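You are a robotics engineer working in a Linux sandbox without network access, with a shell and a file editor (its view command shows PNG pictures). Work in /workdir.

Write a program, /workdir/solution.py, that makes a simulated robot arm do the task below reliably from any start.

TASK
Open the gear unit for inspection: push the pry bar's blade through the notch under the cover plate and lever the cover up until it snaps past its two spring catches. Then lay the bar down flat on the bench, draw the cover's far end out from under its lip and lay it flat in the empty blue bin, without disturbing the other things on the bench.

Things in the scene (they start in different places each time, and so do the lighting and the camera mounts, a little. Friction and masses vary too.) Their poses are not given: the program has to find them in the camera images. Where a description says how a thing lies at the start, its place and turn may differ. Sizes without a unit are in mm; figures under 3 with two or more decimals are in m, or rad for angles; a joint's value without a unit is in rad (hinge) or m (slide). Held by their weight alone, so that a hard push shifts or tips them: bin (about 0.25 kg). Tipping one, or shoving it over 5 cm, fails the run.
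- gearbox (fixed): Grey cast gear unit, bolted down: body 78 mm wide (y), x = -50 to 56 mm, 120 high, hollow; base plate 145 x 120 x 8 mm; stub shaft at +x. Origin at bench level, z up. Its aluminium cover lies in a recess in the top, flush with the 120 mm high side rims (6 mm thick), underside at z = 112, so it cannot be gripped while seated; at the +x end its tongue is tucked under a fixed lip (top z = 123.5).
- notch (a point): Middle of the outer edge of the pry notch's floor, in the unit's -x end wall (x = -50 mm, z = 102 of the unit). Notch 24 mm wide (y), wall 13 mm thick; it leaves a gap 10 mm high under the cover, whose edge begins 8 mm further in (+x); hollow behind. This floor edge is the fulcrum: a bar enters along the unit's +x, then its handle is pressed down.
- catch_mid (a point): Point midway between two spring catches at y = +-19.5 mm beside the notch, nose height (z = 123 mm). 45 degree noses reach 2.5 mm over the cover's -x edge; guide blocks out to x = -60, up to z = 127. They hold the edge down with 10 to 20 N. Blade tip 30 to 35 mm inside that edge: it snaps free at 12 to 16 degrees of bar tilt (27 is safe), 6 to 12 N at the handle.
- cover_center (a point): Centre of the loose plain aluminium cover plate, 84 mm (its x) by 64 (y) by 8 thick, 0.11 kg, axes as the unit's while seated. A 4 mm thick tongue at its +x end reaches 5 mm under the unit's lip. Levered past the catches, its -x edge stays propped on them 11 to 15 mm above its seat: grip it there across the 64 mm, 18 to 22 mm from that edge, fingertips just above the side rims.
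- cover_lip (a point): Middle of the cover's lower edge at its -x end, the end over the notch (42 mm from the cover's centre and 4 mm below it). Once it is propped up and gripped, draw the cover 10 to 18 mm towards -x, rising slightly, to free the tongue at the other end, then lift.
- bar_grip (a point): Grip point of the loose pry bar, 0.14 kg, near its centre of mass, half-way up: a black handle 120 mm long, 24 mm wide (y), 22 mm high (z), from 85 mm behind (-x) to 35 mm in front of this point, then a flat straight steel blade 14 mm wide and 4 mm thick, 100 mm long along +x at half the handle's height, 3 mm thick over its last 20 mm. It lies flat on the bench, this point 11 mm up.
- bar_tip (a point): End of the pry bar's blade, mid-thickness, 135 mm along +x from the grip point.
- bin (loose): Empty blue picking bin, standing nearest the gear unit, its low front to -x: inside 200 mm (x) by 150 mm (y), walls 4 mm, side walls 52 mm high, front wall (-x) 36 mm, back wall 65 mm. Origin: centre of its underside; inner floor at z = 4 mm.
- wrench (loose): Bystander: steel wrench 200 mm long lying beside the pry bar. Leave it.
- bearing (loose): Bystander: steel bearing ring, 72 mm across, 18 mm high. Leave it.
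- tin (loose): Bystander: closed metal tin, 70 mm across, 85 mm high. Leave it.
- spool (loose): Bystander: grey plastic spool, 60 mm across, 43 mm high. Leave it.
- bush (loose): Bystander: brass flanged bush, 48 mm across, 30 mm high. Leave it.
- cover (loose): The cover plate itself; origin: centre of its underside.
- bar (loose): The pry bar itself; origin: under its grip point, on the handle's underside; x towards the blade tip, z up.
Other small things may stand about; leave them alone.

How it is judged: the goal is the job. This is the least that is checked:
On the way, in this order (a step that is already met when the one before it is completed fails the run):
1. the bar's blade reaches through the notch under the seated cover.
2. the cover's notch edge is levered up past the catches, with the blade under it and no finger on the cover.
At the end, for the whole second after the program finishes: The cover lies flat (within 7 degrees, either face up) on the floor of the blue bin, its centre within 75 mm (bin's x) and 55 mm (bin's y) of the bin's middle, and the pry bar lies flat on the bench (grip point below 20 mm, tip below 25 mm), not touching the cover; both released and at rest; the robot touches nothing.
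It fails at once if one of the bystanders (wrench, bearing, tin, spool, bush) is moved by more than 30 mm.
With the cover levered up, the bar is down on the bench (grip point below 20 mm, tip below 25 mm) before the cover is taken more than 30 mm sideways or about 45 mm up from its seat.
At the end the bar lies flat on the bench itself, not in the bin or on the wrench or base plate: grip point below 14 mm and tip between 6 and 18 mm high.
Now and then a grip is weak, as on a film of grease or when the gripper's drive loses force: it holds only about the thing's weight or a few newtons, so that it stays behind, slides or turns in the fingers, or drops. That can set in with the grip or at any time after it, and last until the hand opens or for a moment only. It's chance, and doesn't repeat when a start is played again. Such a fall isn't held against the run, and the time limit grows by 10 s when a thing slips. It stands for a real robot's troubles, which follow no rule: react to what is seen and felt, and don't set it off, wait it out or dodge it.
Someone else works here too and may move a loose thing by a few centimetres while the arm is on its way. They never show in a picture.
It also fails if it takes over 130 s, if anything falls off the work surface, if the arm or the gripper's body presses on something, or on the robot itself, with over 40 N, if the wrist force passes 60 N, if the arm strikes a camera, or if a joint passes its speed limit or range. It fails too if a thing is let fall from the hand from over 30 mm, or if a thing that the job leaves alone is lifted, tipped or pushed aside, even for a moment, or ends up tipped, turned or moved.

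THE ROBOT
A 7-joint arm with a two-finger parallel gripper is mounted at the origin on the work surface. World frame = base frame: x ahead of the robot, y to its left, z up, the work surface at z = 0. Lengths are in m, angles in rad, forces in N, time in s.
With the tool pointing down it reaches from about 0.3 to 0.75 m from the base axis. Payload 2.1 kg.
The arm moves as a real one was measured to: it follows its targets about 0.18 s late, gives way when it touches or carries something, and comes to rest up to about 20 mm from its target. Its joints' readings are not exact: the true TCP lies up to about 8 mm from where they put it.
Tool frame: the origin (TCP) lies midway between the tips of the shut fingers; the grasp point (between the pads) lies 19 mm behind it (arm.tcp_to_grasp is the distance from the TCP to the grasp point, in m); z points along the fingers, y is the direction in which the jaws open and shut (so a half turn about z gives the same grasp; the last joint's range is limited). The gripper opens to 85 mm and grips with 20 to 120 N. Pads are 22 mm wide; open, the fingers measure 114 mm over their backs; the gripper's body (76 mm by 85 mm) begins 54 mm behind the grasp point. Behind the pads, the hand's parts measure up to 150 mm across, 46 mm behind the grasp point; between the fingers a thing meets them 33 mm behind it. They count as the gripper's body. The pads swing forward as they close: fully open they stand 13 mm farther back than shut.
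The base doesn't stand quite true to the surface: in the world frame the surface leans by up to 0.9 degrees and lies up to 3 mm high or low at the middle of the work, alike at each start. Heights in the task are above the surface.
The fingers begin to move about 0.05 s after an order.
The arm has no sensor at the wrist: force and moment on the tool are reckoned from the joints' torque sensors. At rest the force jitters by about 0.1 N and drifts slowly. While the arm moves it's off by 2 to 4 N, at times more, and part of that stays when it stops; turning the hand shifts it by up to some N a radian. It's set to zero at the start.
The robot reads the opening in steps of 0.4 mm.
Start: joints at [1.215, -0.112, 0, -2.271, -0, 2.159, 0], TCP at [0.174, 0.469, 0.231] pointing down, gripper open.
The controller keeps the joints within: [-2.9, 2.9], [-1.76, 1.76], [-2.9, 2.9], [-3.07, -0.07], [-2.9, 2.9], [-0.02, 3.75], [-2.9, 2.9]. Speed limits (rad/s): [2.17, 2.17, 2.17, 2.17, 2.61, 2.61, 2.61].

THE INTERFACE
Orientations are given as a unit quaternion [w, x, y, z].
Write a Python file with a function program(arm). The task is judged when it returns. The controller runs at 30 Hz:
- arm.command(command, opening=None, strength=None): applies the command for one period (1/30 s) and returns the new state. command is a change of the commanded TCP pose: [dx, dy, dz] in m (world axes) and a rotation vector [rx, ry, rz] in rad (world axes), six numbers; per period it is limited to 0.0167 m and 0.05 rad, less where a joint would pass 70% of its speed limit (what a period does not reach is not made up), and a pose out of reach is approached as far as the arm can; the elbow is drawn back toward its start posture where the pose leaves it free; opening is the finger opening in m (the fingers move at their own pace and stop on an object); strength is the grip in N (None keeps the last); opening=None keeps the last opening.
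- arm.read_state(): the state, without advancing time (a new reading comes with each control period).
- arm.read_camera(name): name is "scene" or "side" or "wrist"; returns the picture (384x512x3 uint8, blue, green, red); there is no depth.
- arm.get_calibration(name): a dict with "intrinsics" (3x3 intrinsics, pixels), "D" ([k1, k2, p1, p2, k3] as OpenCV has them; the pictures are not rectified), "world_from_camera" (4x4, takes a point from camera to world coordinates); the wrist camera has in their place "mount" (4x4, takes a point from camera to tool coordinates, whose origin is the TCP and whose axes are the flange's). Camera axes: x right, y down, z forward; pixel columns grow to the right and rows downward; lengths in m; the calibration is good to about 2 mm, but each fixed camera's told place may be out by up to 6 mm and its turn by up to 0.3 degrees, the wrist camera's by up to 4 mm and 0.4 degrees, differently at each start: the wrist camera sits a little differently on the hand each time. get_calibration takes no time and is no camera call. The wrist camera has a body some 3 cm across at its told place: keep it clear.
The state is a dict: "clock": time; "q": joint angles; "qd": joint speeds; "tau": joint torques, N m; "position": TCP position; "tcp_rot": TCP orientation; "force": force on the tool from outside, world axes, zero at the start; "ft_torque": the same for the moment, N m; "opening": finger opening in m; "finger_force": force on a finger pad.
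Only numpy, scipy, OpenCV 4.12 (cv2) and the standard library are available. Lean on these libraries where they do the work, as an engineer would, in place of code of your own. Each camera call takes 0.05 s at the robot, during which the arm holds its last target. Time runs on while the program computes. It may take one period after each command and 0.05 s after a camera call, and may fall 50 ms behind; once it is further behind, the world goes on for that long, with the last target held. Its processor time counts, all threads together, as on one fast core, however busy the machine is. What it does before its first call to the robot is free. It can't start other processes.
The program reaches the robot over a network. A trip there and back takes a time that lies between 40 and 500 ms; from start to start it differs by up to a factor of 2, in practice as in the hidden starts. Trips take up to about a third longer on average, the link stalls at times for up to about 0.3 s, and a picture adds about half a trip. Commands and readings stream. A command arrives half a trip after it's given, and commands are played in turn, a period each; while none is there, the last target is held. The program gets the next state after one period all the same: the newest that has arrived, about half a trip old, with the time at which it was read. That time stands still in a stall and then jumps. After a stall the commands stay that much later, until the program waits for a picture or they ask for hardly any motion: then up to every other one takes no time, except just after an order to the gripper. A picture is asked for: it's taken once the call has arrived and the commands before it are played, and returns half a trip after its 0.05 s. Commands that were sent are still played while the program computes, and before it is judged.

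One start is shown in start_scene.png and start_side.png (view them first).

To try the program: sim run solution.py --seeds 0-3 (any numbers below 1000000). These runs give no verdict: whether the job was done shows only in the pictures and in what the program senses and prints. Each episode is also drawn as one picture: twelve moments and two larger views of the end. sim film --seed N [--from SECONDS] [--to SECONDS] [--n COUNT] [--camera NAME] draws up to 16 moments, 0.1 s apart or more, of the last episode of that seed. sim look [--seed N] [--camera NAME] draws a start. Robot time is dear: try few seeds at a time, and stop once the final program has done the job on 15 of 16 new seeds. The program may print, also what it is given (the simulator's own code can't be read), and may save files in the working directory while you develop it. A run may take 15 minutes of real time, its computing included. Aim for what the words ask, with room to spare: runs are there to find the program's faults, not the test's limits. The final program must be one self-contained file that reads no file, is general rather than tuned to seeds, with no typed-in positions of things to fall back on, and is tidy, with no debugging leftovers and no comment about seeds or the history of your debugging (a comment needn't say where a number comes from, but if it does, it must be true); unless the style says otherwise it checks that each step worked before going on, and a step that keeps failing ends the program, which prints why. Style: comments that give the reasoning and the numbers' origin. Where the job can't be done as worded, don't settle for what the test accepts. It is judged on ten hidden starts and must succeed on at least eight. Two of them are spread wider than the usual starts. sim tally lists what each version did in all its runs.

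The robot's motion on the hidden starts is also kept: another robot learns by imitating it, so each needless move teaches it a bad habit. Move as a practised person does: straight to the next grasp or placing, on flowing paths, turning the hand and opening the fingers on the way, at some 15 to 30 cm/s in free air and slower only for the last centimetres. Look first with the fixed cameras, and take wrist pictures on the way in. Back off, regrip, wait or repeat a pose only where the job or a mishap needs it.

View /workdir/start_scene.png

View /workdir/start_side.png

```bash
cd /workdir; ls -la; sim --help; sim run --help; sim look --help; sim film --help; nproc; python3 -V; python3 -c "import cv2,scipy,numpy;print(cv2.__version__,scipy.__version__,numpy.__version__)"; pip list 2>/dev/null
```

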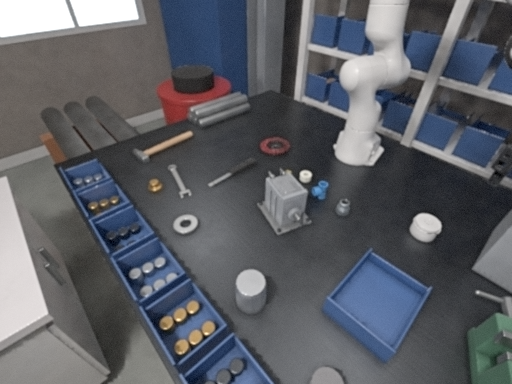

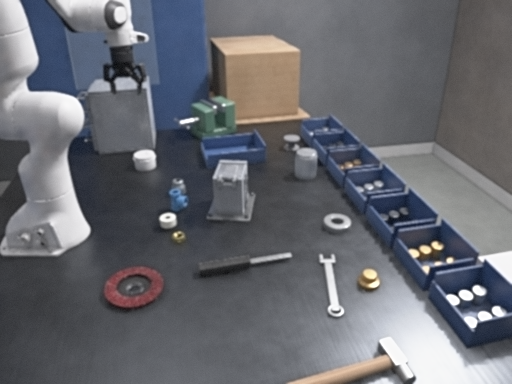

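```text
total 556
drwxr-xr-x  3 agent agent   4096 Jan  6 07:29 .
drwxr-xr-x 23 root  root    4096 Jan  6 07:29 ..
drwxr-xr-x  2 agent agent   4096 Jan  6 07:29 pics
-rw-r--r--  1 agent agent 291943 Jan  1  1970 start_scene.png
-rw-r--r--  1 agent agent 259347 Jan  1  1970 start_side.png
usage: sim [-h] {run,look,film,tally} ...

positional arguments:
  {run,look,film,tally}

options:
  -h, --help            show this help message and exit
usage: sim run [-h] [--seeds SEEDS] [--film] program

positional arguments:
  program

options:
  -h, --help     show this help message and exit
  --seeds SEEDS
  --film
usage: sim look [-h] [--seed SEED] [--camera CAMERA]

options:
  -h, --help       show this help message and exit
  --seed SEED
  --camera CAMERA
usage: sim film [-h] [--seed SEED] [--from START] [--to STOP] [--n N]
                [--camera CAMERA]

options:
  -h, --help       show this help message and exit
  --seed SEED
  --from START
  --to STOP
  --n N
  --camera CAMERA
4
Python 3.13.15
4.12.0 1.16.1 2.3.5
```

```bash
cd /workdir; mkdir -p data; cat > grab.py <<'E'
import numpy as np, cv2, pickle, time, os
def program(arm):
    s=arm.read_state()
    d={'s':s}
    for n in ('scene','side','wrist'):
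        d[n]=arm.read_camera(n); d[n+'_c']=arm.get_calibration(n)
    print(s, {k:v for k,v in d.items() if k.endswith('_c')}, arm.tcp_to_grasp, [a for a in dir(arm) if a[0]!='_'], arm.read_state()['clock'])
    pickle.dump(d,open('data/g_%d.pkl'%time.time_ns(),'wb'))
E
time sim run grab.py --seeds 0-1; ls data pics; time sim look --seed 2; sim look --seed 2 --camera wrist; sim tally
```

```text
seed 0: ran (2.53 s)
  peaks (forces smoothed over 0.04 s; joint_speed as a share of its limit): {'wrist_N': 0.03, 'joint_speed': 0.0}
  printed:
    {'clock': 0.0, 'q': array([ 1.21497205e+00, -1.05603239e-01,  5.36109454e-05, -2.27038913e+00,
           -1.33413199e-07,  2.15918289e+00,  5.31314713e-05]), 'qd': array([-0.00141124, -0.0008494 , -0.00123087, -0.00019112,  0.00052879,
            0.00194729,  0.00011666]), 'tau': array([ 1.61890859e-02, -2.73793703e+01, -5.91859425e-02,  2.28332885e+01,
            5.73762489e-01,  2.58318284e+00,  2.32061396e-02]), 'position': array([0.1740034 , 0.46827512, 0.22850205]), 'tcp_rot': array([ 0.0016016 ,  0.82108231,  0.57080294, -0.00229854]), 'force': array([0., 0., 0.]), 'ft_torque': array([-0.00255689, -0.00165389, -0.00384596]), 'finger_force': 0.0, 'opening': 0.08547} {'scene_c': {'intrinsics': array([[270.98712357,   0.        , 259.64052064],
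           [  0.        , 270.98712357, 192.82998714],
           [  0.        ,   0.        ,   1.        ]]), 'D': array([-0.02521836,  0.        ,  0.        ,  0.        ,  0.        ]), 'world_from_camera': array([[-0.67644629,  0.51412862, -0.52734445,  0.94678621],
           [ 0.7364283 ,  0.4815859 , -0.47512986,  0.39848874],
           [ 0.0096838 , -0.70975121, -0.70438586,  0.65382929],
           [ 0.        ,  0.        ,  0.        ,  1.        ]])}, 'side_c': {'intrinsics': array([[416.63549182,   0.        , 260.53799424],
           [  0.        , 416.63549182, 180.77498829],
           [  0.        ,   0.        ,   1.        ]]), 'D': array([-0.08386492,  0.        ,  0.        ,  0.        ,  0.        ]), 'world_from_camera': array([[ 0.97538689, -0.10990558,  0.19115747,  0.31359661],
           [-0.22023619, -0.44316182,  0.86896698, -0.98694294],
           [-0.01079063, -0.8896788 , -0.45645942,  0.62679333],
           [ 0.        ,  0.        ,  0.        ,  1.        ]])}, 'wrist_c': {'intrinsics': array([[269.35859158,   0.        , 254.8293447 ],
           [  0.        , 269.35859158, 190.48147471],
           [  0.        ,   0.        ,   1.        ]]), 'D': array([0.01085586, 0.        , 0.        , 0.        , 0.        ]), 'mount': array([[-6.45071332e-04,  9.46209877e-01,  3.23552860e-01,
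            -8.39182177e-02],
           [-9.99999792e-01, -6.18347526e-04, -1.85393698e-04,
             5.54033029e-03],
           [ 2.46467623e-05, -3.23552912e-01,  9.46210078e-01,
            -1.40941712e-01],
           [ 0.00000000e+00,  0.00000000e+00,  0.00000000e+00,
             1.00000000e+00]])}} 0.0187 ['PlanningError', 'command', 'get_calibration', 'read_camera', 'read_state', 'tcp_to_grasp'] 1.125
seed 1: ran (2.48 s)
  peaks (forces smoothed over 0.04 s; joint_speed as a share of its limit): {'wrist_N': 0.03, 'joint_speed': 0.0}
  printed:
    {'clock': 0.0, 'q': array([ 1.21500608e+00, -1.05572052e-01,  6.15247530e-06, -2.27042301e+00,
            9.47976744e-06,  2.15927291e+00, -1.41321755e-05]), 'qd': array([-0.00120582, -0.00032772,  0.00144919,  0.00102411,  0.00070512,
            0.00088102,  0.00051911]), 'tau': array([ 1.92545765e-02, -2.73565602e+01, -4.82202663e-02,  2.28604415e+01,
            5.94081491e-01,  2.59194354e+00,  2.28489938e-02]), 'position': array([0.17401004, 0.4682807 , 0.22847898]), 'tcp_rot': array([ 0.00158905,  0.82106842,  0.57082297, -0.00229207]), 'force': array([0., 0., 0.]), 'ft_torque': array([ 0.00379523, -0.00868332,  0.00256905]), 'finger_force': 0.0, 'opening': 0.08547} {'scene_c': {'intrinsics': array([[270.98712357,   0.        , 259.64052064],
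           [  0.        , 270.98712357, 192.82998714],
           [  0.        ,   0.        ,   1.        ]]), 'D': array([-0.02521836,  0.        ,  0.        ,  0.        ,  0.        ]), 'world_from_camera': array([[-0.71577652,  0.50879789, -0.4783186 ,  0.9309353 ],
           [ 0.69820234,  0.50834797, -0.5040792 ,  0.41923359],
           [-0.01332214, -0.69477122, -0.71910741,  0.65434867],
           [ 0.        ,  0.        ,  0.        ,  1.        ]])}, 'side_c': {'intrinsics': array([[416.63549182,   0.        , 260.53799424],
           [  0.        , 416.63549182, 180.77498829],
           [  0.        ,   0.        ,   1.        ]]), 'D': array([-0.08386492,  0.        ,  0.        ,  0.        ,  0.        ]), 'world_from_camera': array([[ 0.98251417, -0.08673689,  0.16475018,  0.33008998],
           [-0.186137  , -0.43691004,  0.88003559, -0.98948022],
           [-0.00435055, -0.89531354, -0.44541524,  0.62265894],
           [ 0.        ,  0.        ,  0.        ,  1.        ]])}, 'wrist_c': {'intrinsics': array([[269.35859158,   0.        , 254.8293447 ],
           [  0.        , 269.35859158, 190.48147471],
           [  0.        ,   0.        ,   1.        ]]), 'D': array([0.01085586, 0.        , 0.        , 0.        , 0.        ]), 'mount': array([[-6.45071332e-04,  9.46209877e-01,  3.23552860e-01,
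            -8.39189818e-02],
           [-9.99999792e-01, -6.18347526e-04, -1.85393698e-04,
             5.54675800e-03],
           [ 2.46467623e-05, -3.23552912e-01,  9.46210078e-01,
            -1.40943023e-01],
           [ 0.00000000e+00,  0.00000000e+00,  0.00000000e+00,
             1.00000000e+00]])}} 0.0187 ['PlanningError', 'command', 'get_calibration', 'read_camera', 'read_state', 'tcp_to_grasp'] 1.05
2 run
data:
g_1799220710700065920.pkl
g_1799220710757922947.pkl

pics:
picture: /workdir/pics/look_1.png
picture: /workdir/pics/look_2.png
version 1, grab.py: 2 runs, on seeds 0-1; peak wrist force 0 N, highest fall 0 mm, largest shift of a thing to be left alone 0 mm
The program as it stands hasn't run.

real	0m5.052s
user	0m0.020s
sys	0m0.008s

real	0m2.185s
user	0m0.026s
sys	0m0.000s
```

```bash
cd /workdir; sed -i '/print(/d' grab.py; sim run grab.py --seeds 2-11 | tail -3; cat > mont.py <<'E'
import pickle,glob,cv2,numpy as np
fs=sorted(glob.glob('data/g_*.pkl'))
D=[pickle.load(open(f,'rb')) for f in fs]
for n in ('scene','side','wrist'):
    im=[d[n] for d in D[:12]]
    cv2.imwrite(f'm_{n}.png',np.vstack([np.hstack(im[i:i+3]) for i in range(0,12,3)]))
E
python3 mont.py
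```

View /workdir/m_scene.png

View /workdir/m_side.png

View /workdir/m_wrist.png

```text
seed 11: ran (3.17 s)
  peaks (forces smoothed over 0.04 s; joint_speed as a share of its limit): {'wrist_N': 0.03, 'joint_speed': 0.0}
10 run
```

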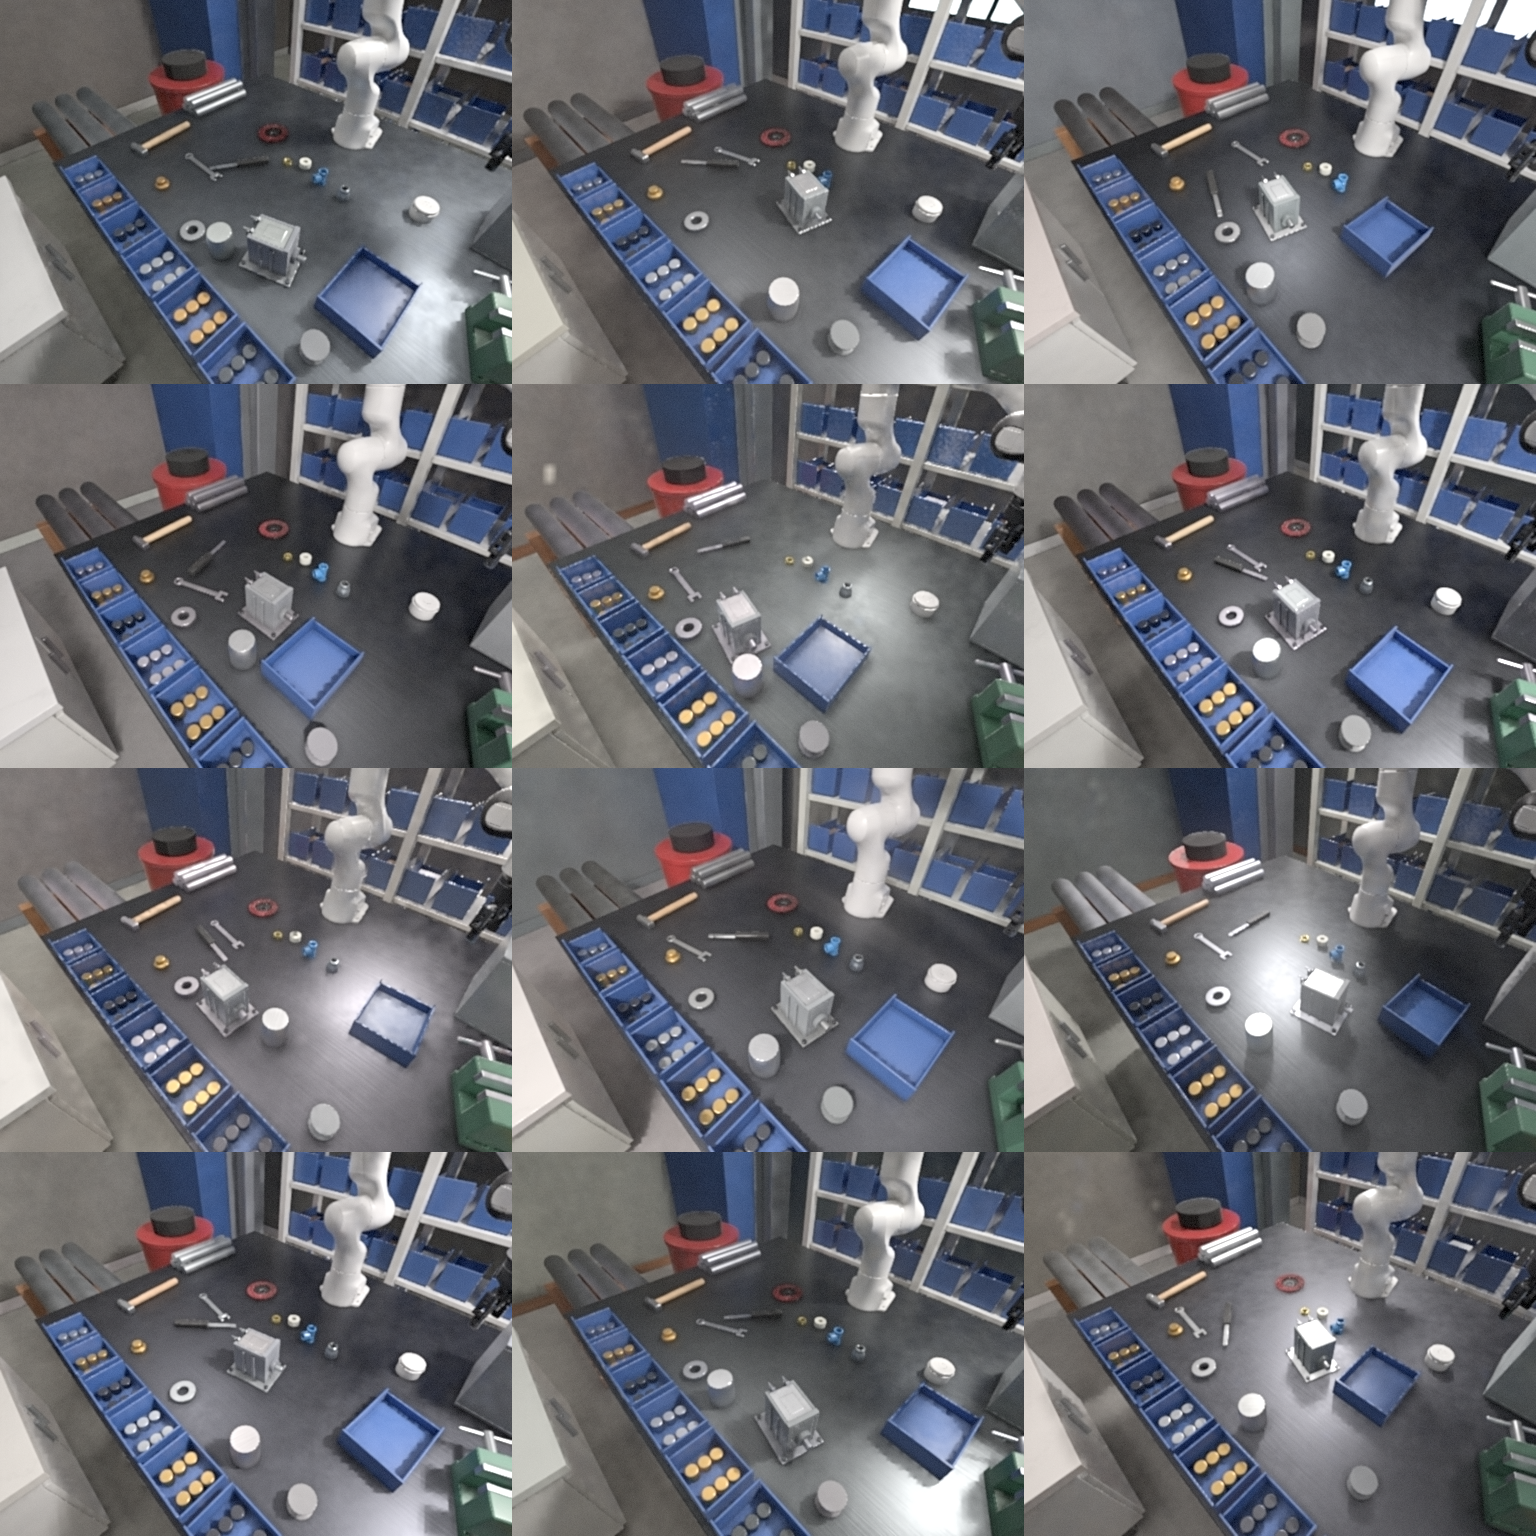

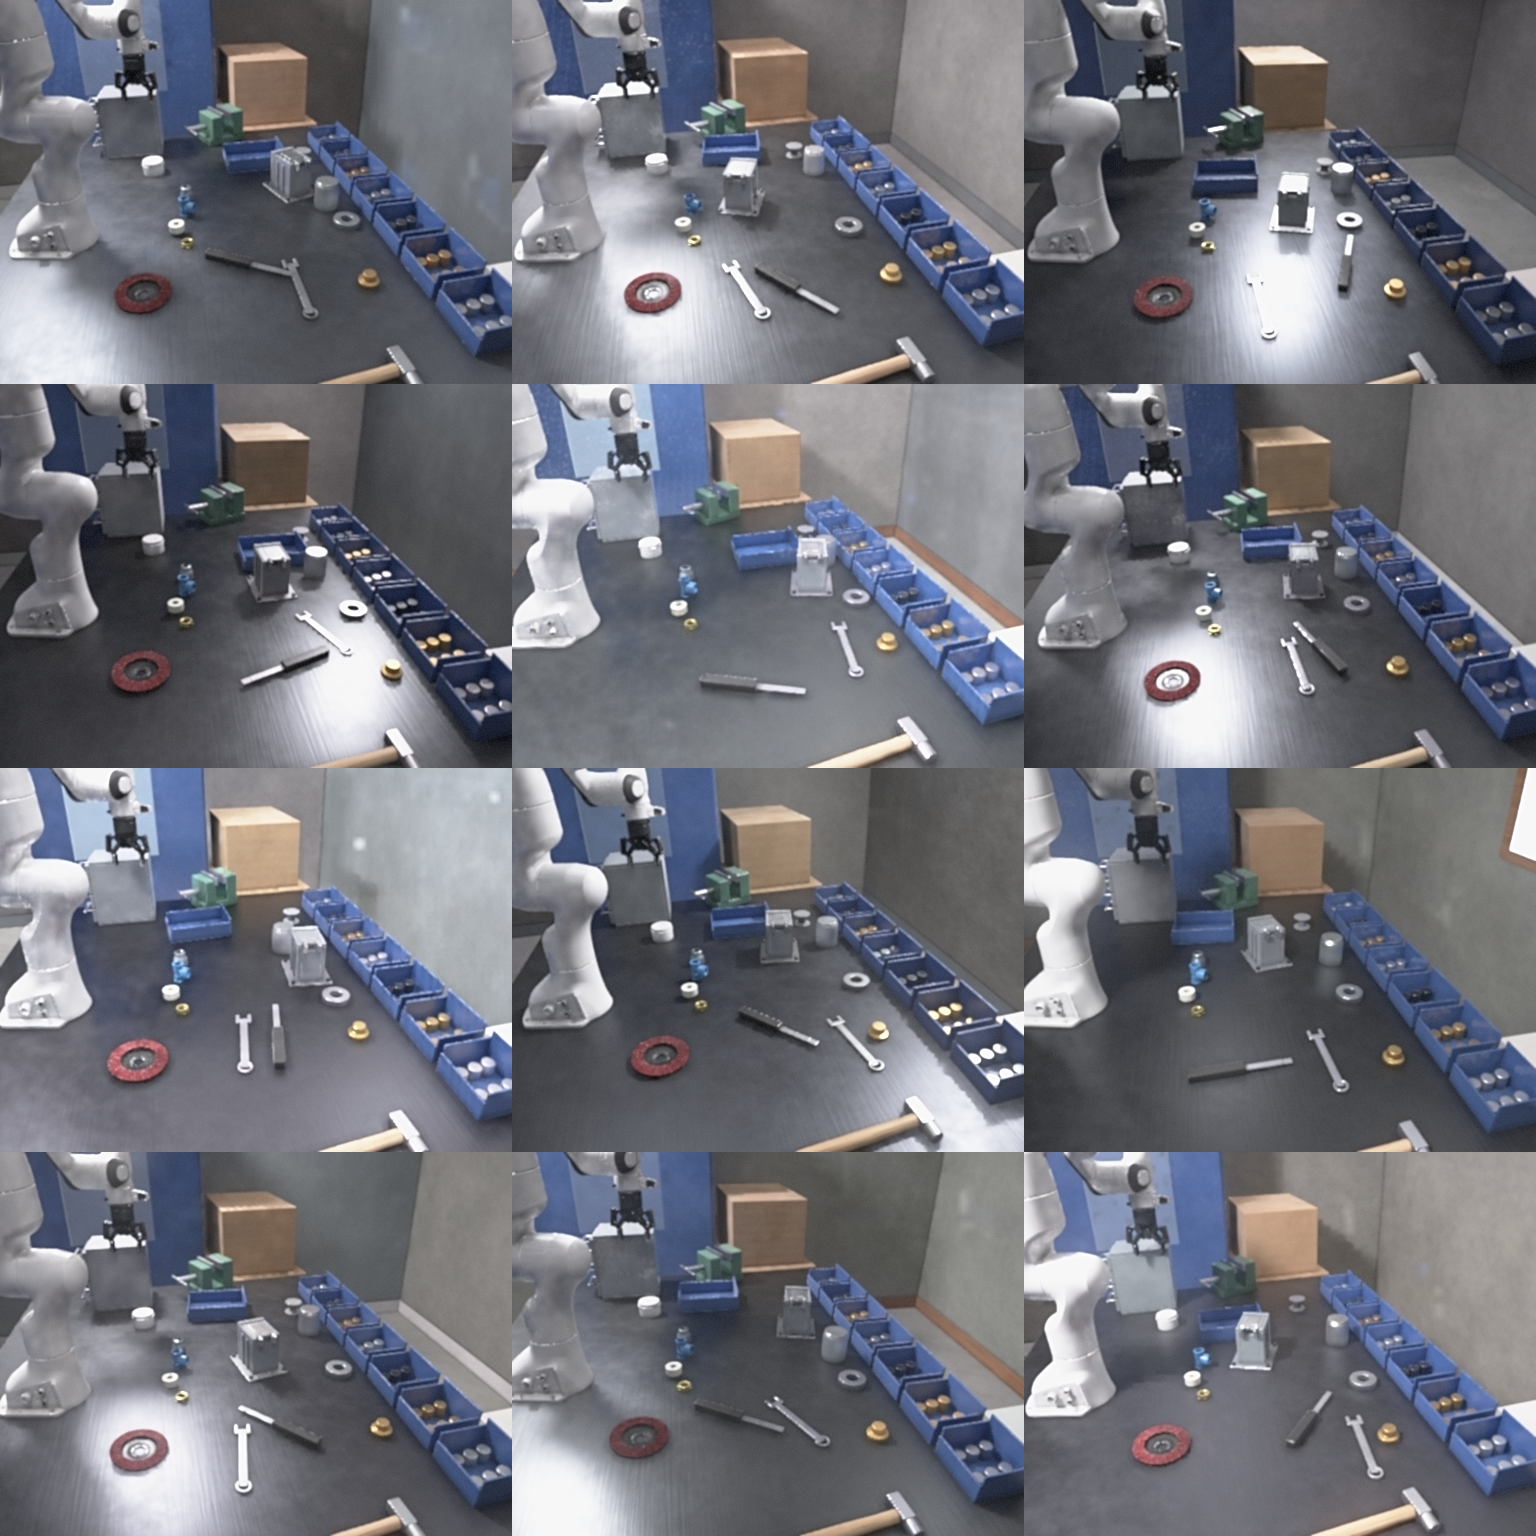

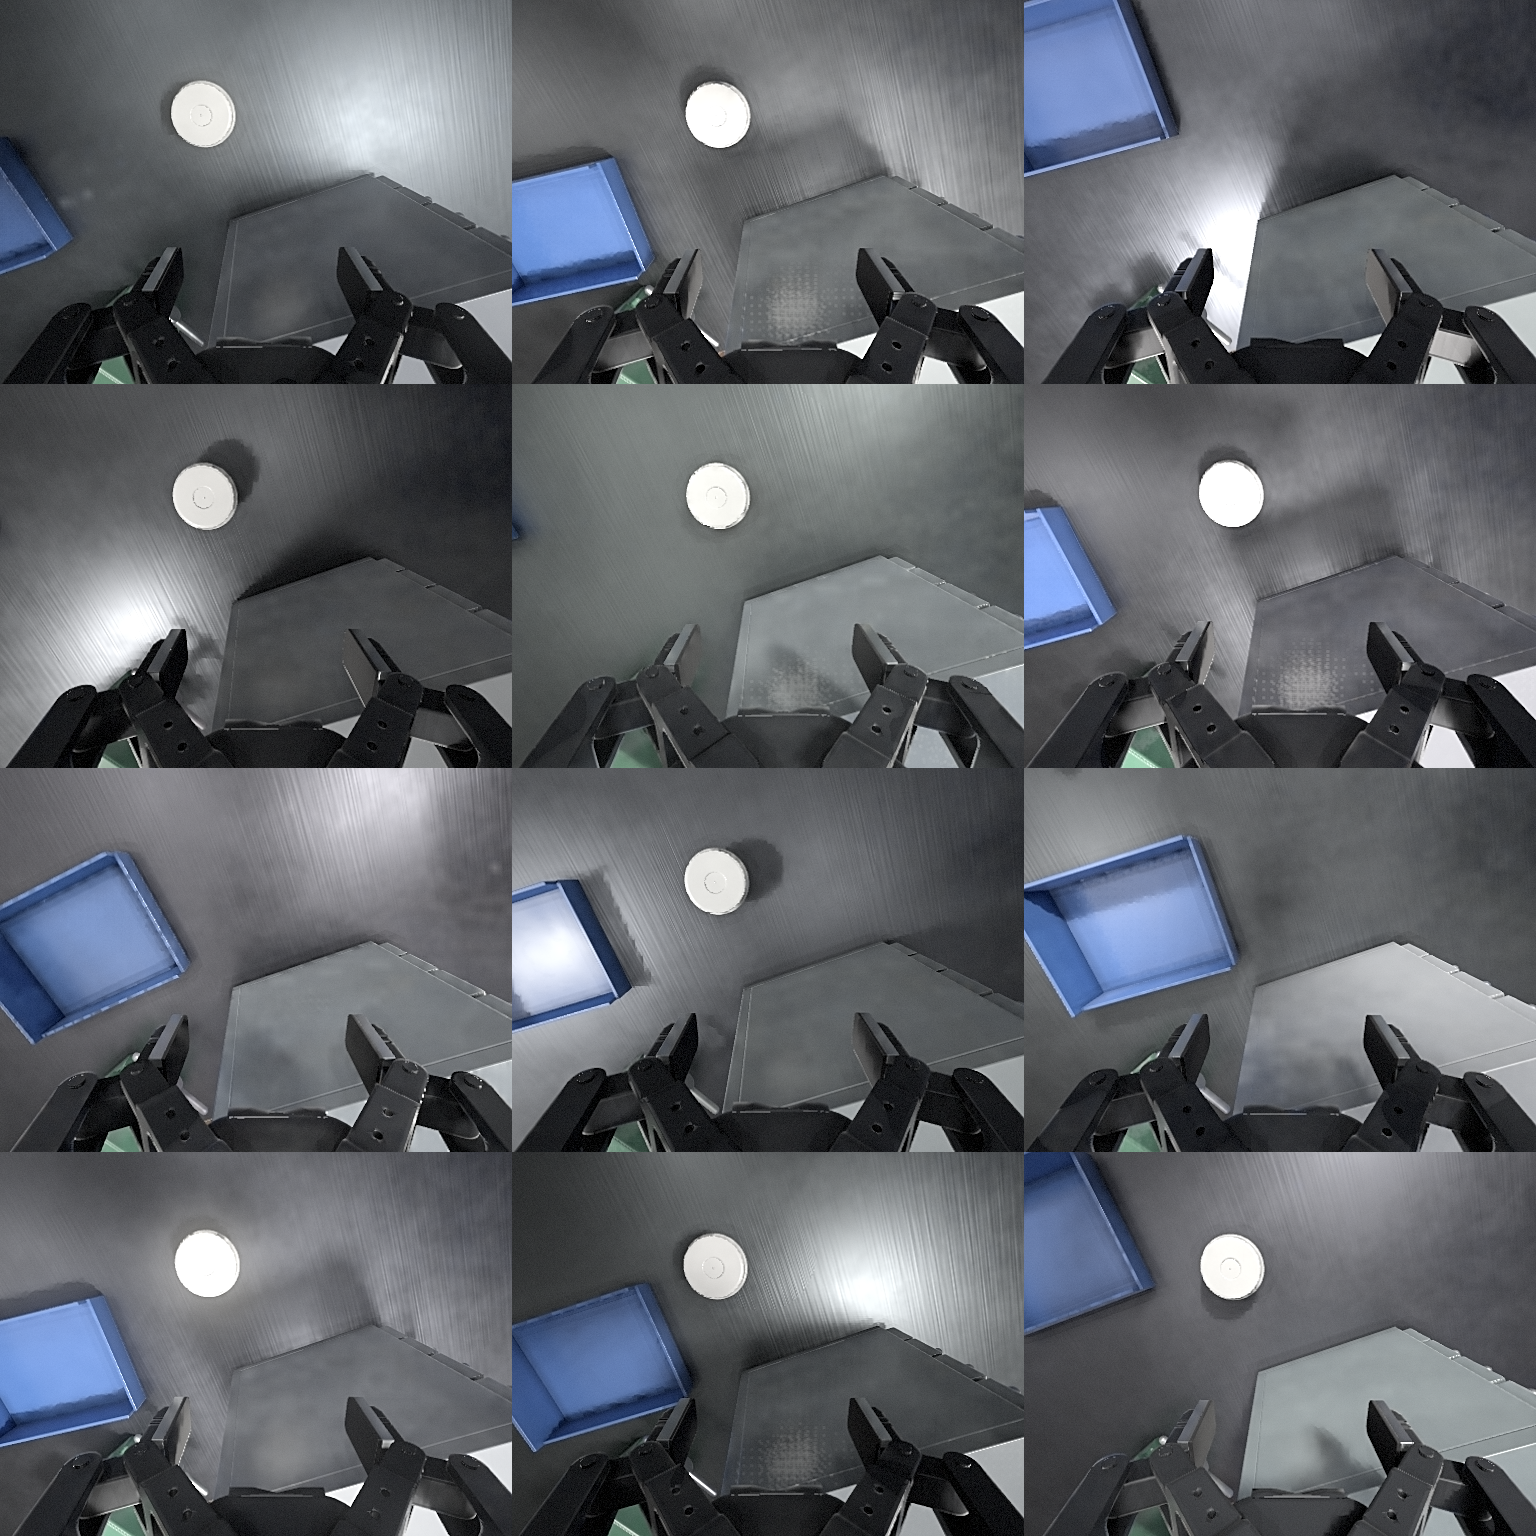

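```bash
cd /workdir; cat > rect.py <<'E'
import pickle,glob,cv2,numpy as np
fs=sorted(glob.glob('data/g_*.pkl'))
D=[pickle.load(open(f,'rb')) for f in fs]
def proj(c,P):
    T=np.linalg.inv(c['world_from_camera']);p=P@T[:3,:3].T+T[:3,3];x=p[...,:2]/p[...,2:]
    x=x*(1+c['D'][0]*(x**2).sum(-1,keepdims=True));K=c['intrinsics'];return x*K[0,0]+K[:2,2]
def rect(d,n,z):
    X,Y=np.meshgrid(np.arange(0.1,0.9,.002),np.arange(.6,-.6,-.002));u=proj(d[n+'_c'],np.dstack([X,Y,X*0+z])).astype('f4')
    im=cv2.remap(d[n],u[...,0],u[...,1],1)
    im[::50,::5]=(0,255,0);im[::5,::50]=(0,255,0);return im
cv2.imwrite('o.png',np.vstack([np.hstack([rect(D[i],n,z) for z in (0.005,.12) for n in ('scene','side')]) for i in (0,1)]))
E
python3 rect.py
```

View /workdir/o.png

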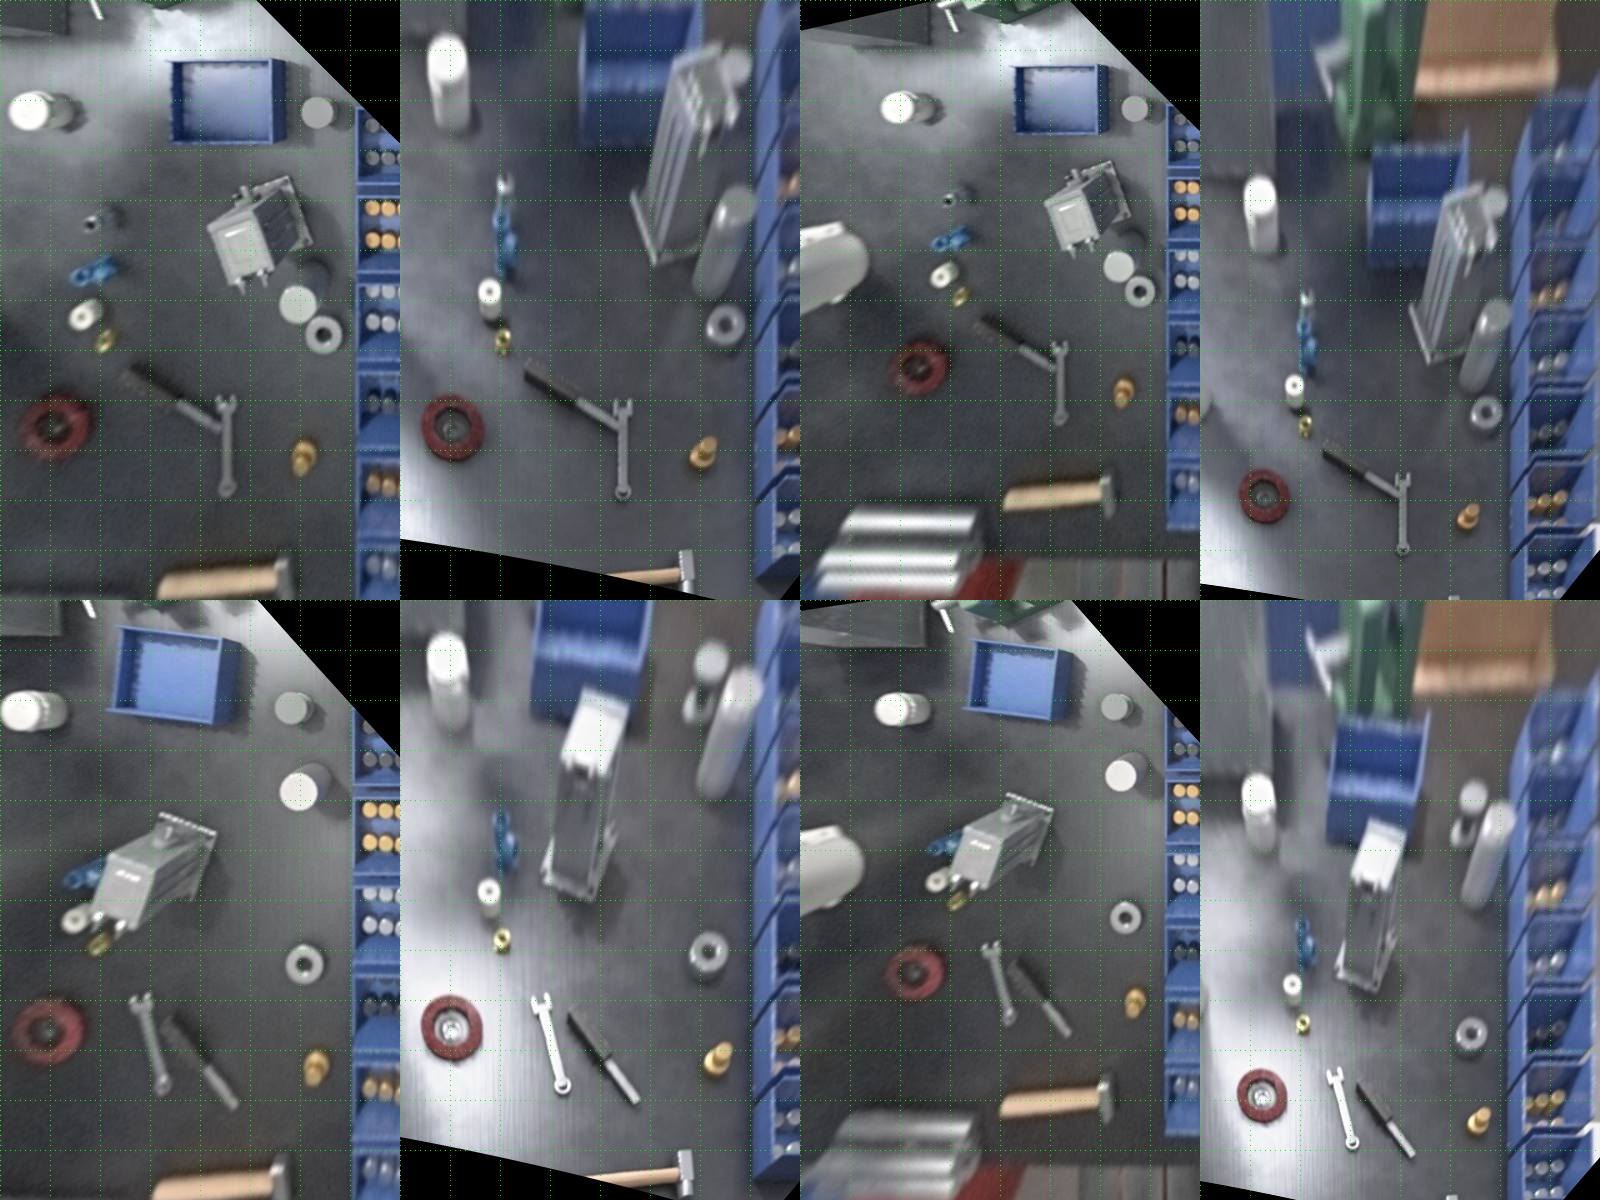

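```bash
cd /workdir; cat > exp1.py <<'E'
import numpy as np, cv2, pickle
from scipy.spatial.transform import Rotation as Ro
def Rof(s): q=s['tcp_rot']; return Ro.from_quat([*q[1:],q[0]])
def down(yaw,tilt=0): return Ro.from_euler('z',yaw,degrees=True)*Ro.from_euler('x',np.pi)*Ro.from_euler('y',tilt,degrees=True)
def program(arm):
    s=arm.read_state(); st={'p':s['position'].copy(),'R':Rof(s)}; log=[]; pics=[]
    def step(p,R,o=None):
        s=arm.command([*(p-st['p']),*(R*st['R'].inv()).as_rotvec()],o); st['p']=p; st['R']=R
        log.append((p,R.as_quat(),s)); return s
    def go(p,R,T,o=None,hold=15):
        p0,R0=st['p'],st['R']; rv=(R*R0.inv()).as_rotvec(); n=int(T*30); p=np.array(p)
        for i in range(1,n+1):
            u=i/n;u=u*u*(3-2*u); step(p0+(p-p0)*u,Ro.from_rotvec(rv*u)*R0,o)
        for i in range(hold): s=step(p,R)
        s=arm.read_state()
        print('%.2f'%s['clock'],np.round((s['position']-p)*1e3,1),np.round(np.degrees((Rof(s)*R.inv()).as_rotvec()),2),np.round(s['q'],2),np.round(s['force'],1))
    def pic(n='wrist'):
        a=arm.read_state();im=arm.read_camera(n);b=arm.read_state();pics.append((n,im,a,b,arm.get_calibration(n)));print('pic',a['clock'],b['clock'])
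    pic()
    go([.62,.2,.26],down(-10),2.8); pic()
    go([.66,.13,.20],down(-70),1.5); pic()
    go([.70,.02,.20],down(-70,-15),1.5); pic()
    go([.71,.0,.14],down(-70,-15),1.); pic()
    go([.64,.0,.2],down(-70,-30),1.5); pic()
    go([.43,-.18,.15],down(-130,-15),2.); pic()
    go([.43,-.18,.15],down(-180,-15),1.5); pic()
    go([.43,-.18,.15],down(-195,-15),1.); 
    go([.43,-.18,.15],down(-210,-15),1.); pic()
    go([.43,-.18,.10],down(-210,-15),1.); pic()
    for k in range(1,5): go([.43+.002*k,-.18,.10],down(-210,-15),.2)
    for k in range(1,5): go([.438,-.18,.10+.002*k],down(-210,-15),.2)
    for o in (.064,.024,0.): go([.438,-.18,.108],down(-210,-15),.5,o); pic()
    go([.43,-.18,.15],down(-150,-15),1.5,.085)
    pickle.dump((log,pics),open('data/exp1.pkl','wb'))
E
python3 -c "
import pickle,glob
for f in sorted(glob.glob('data/g_*.pkl'))[:2]: print(pickle.load(open(f,'rb'))['scene_c']['world_from_camera'][0,3])"
```

```text
0.9309353022259812
0.9467862081540226
```

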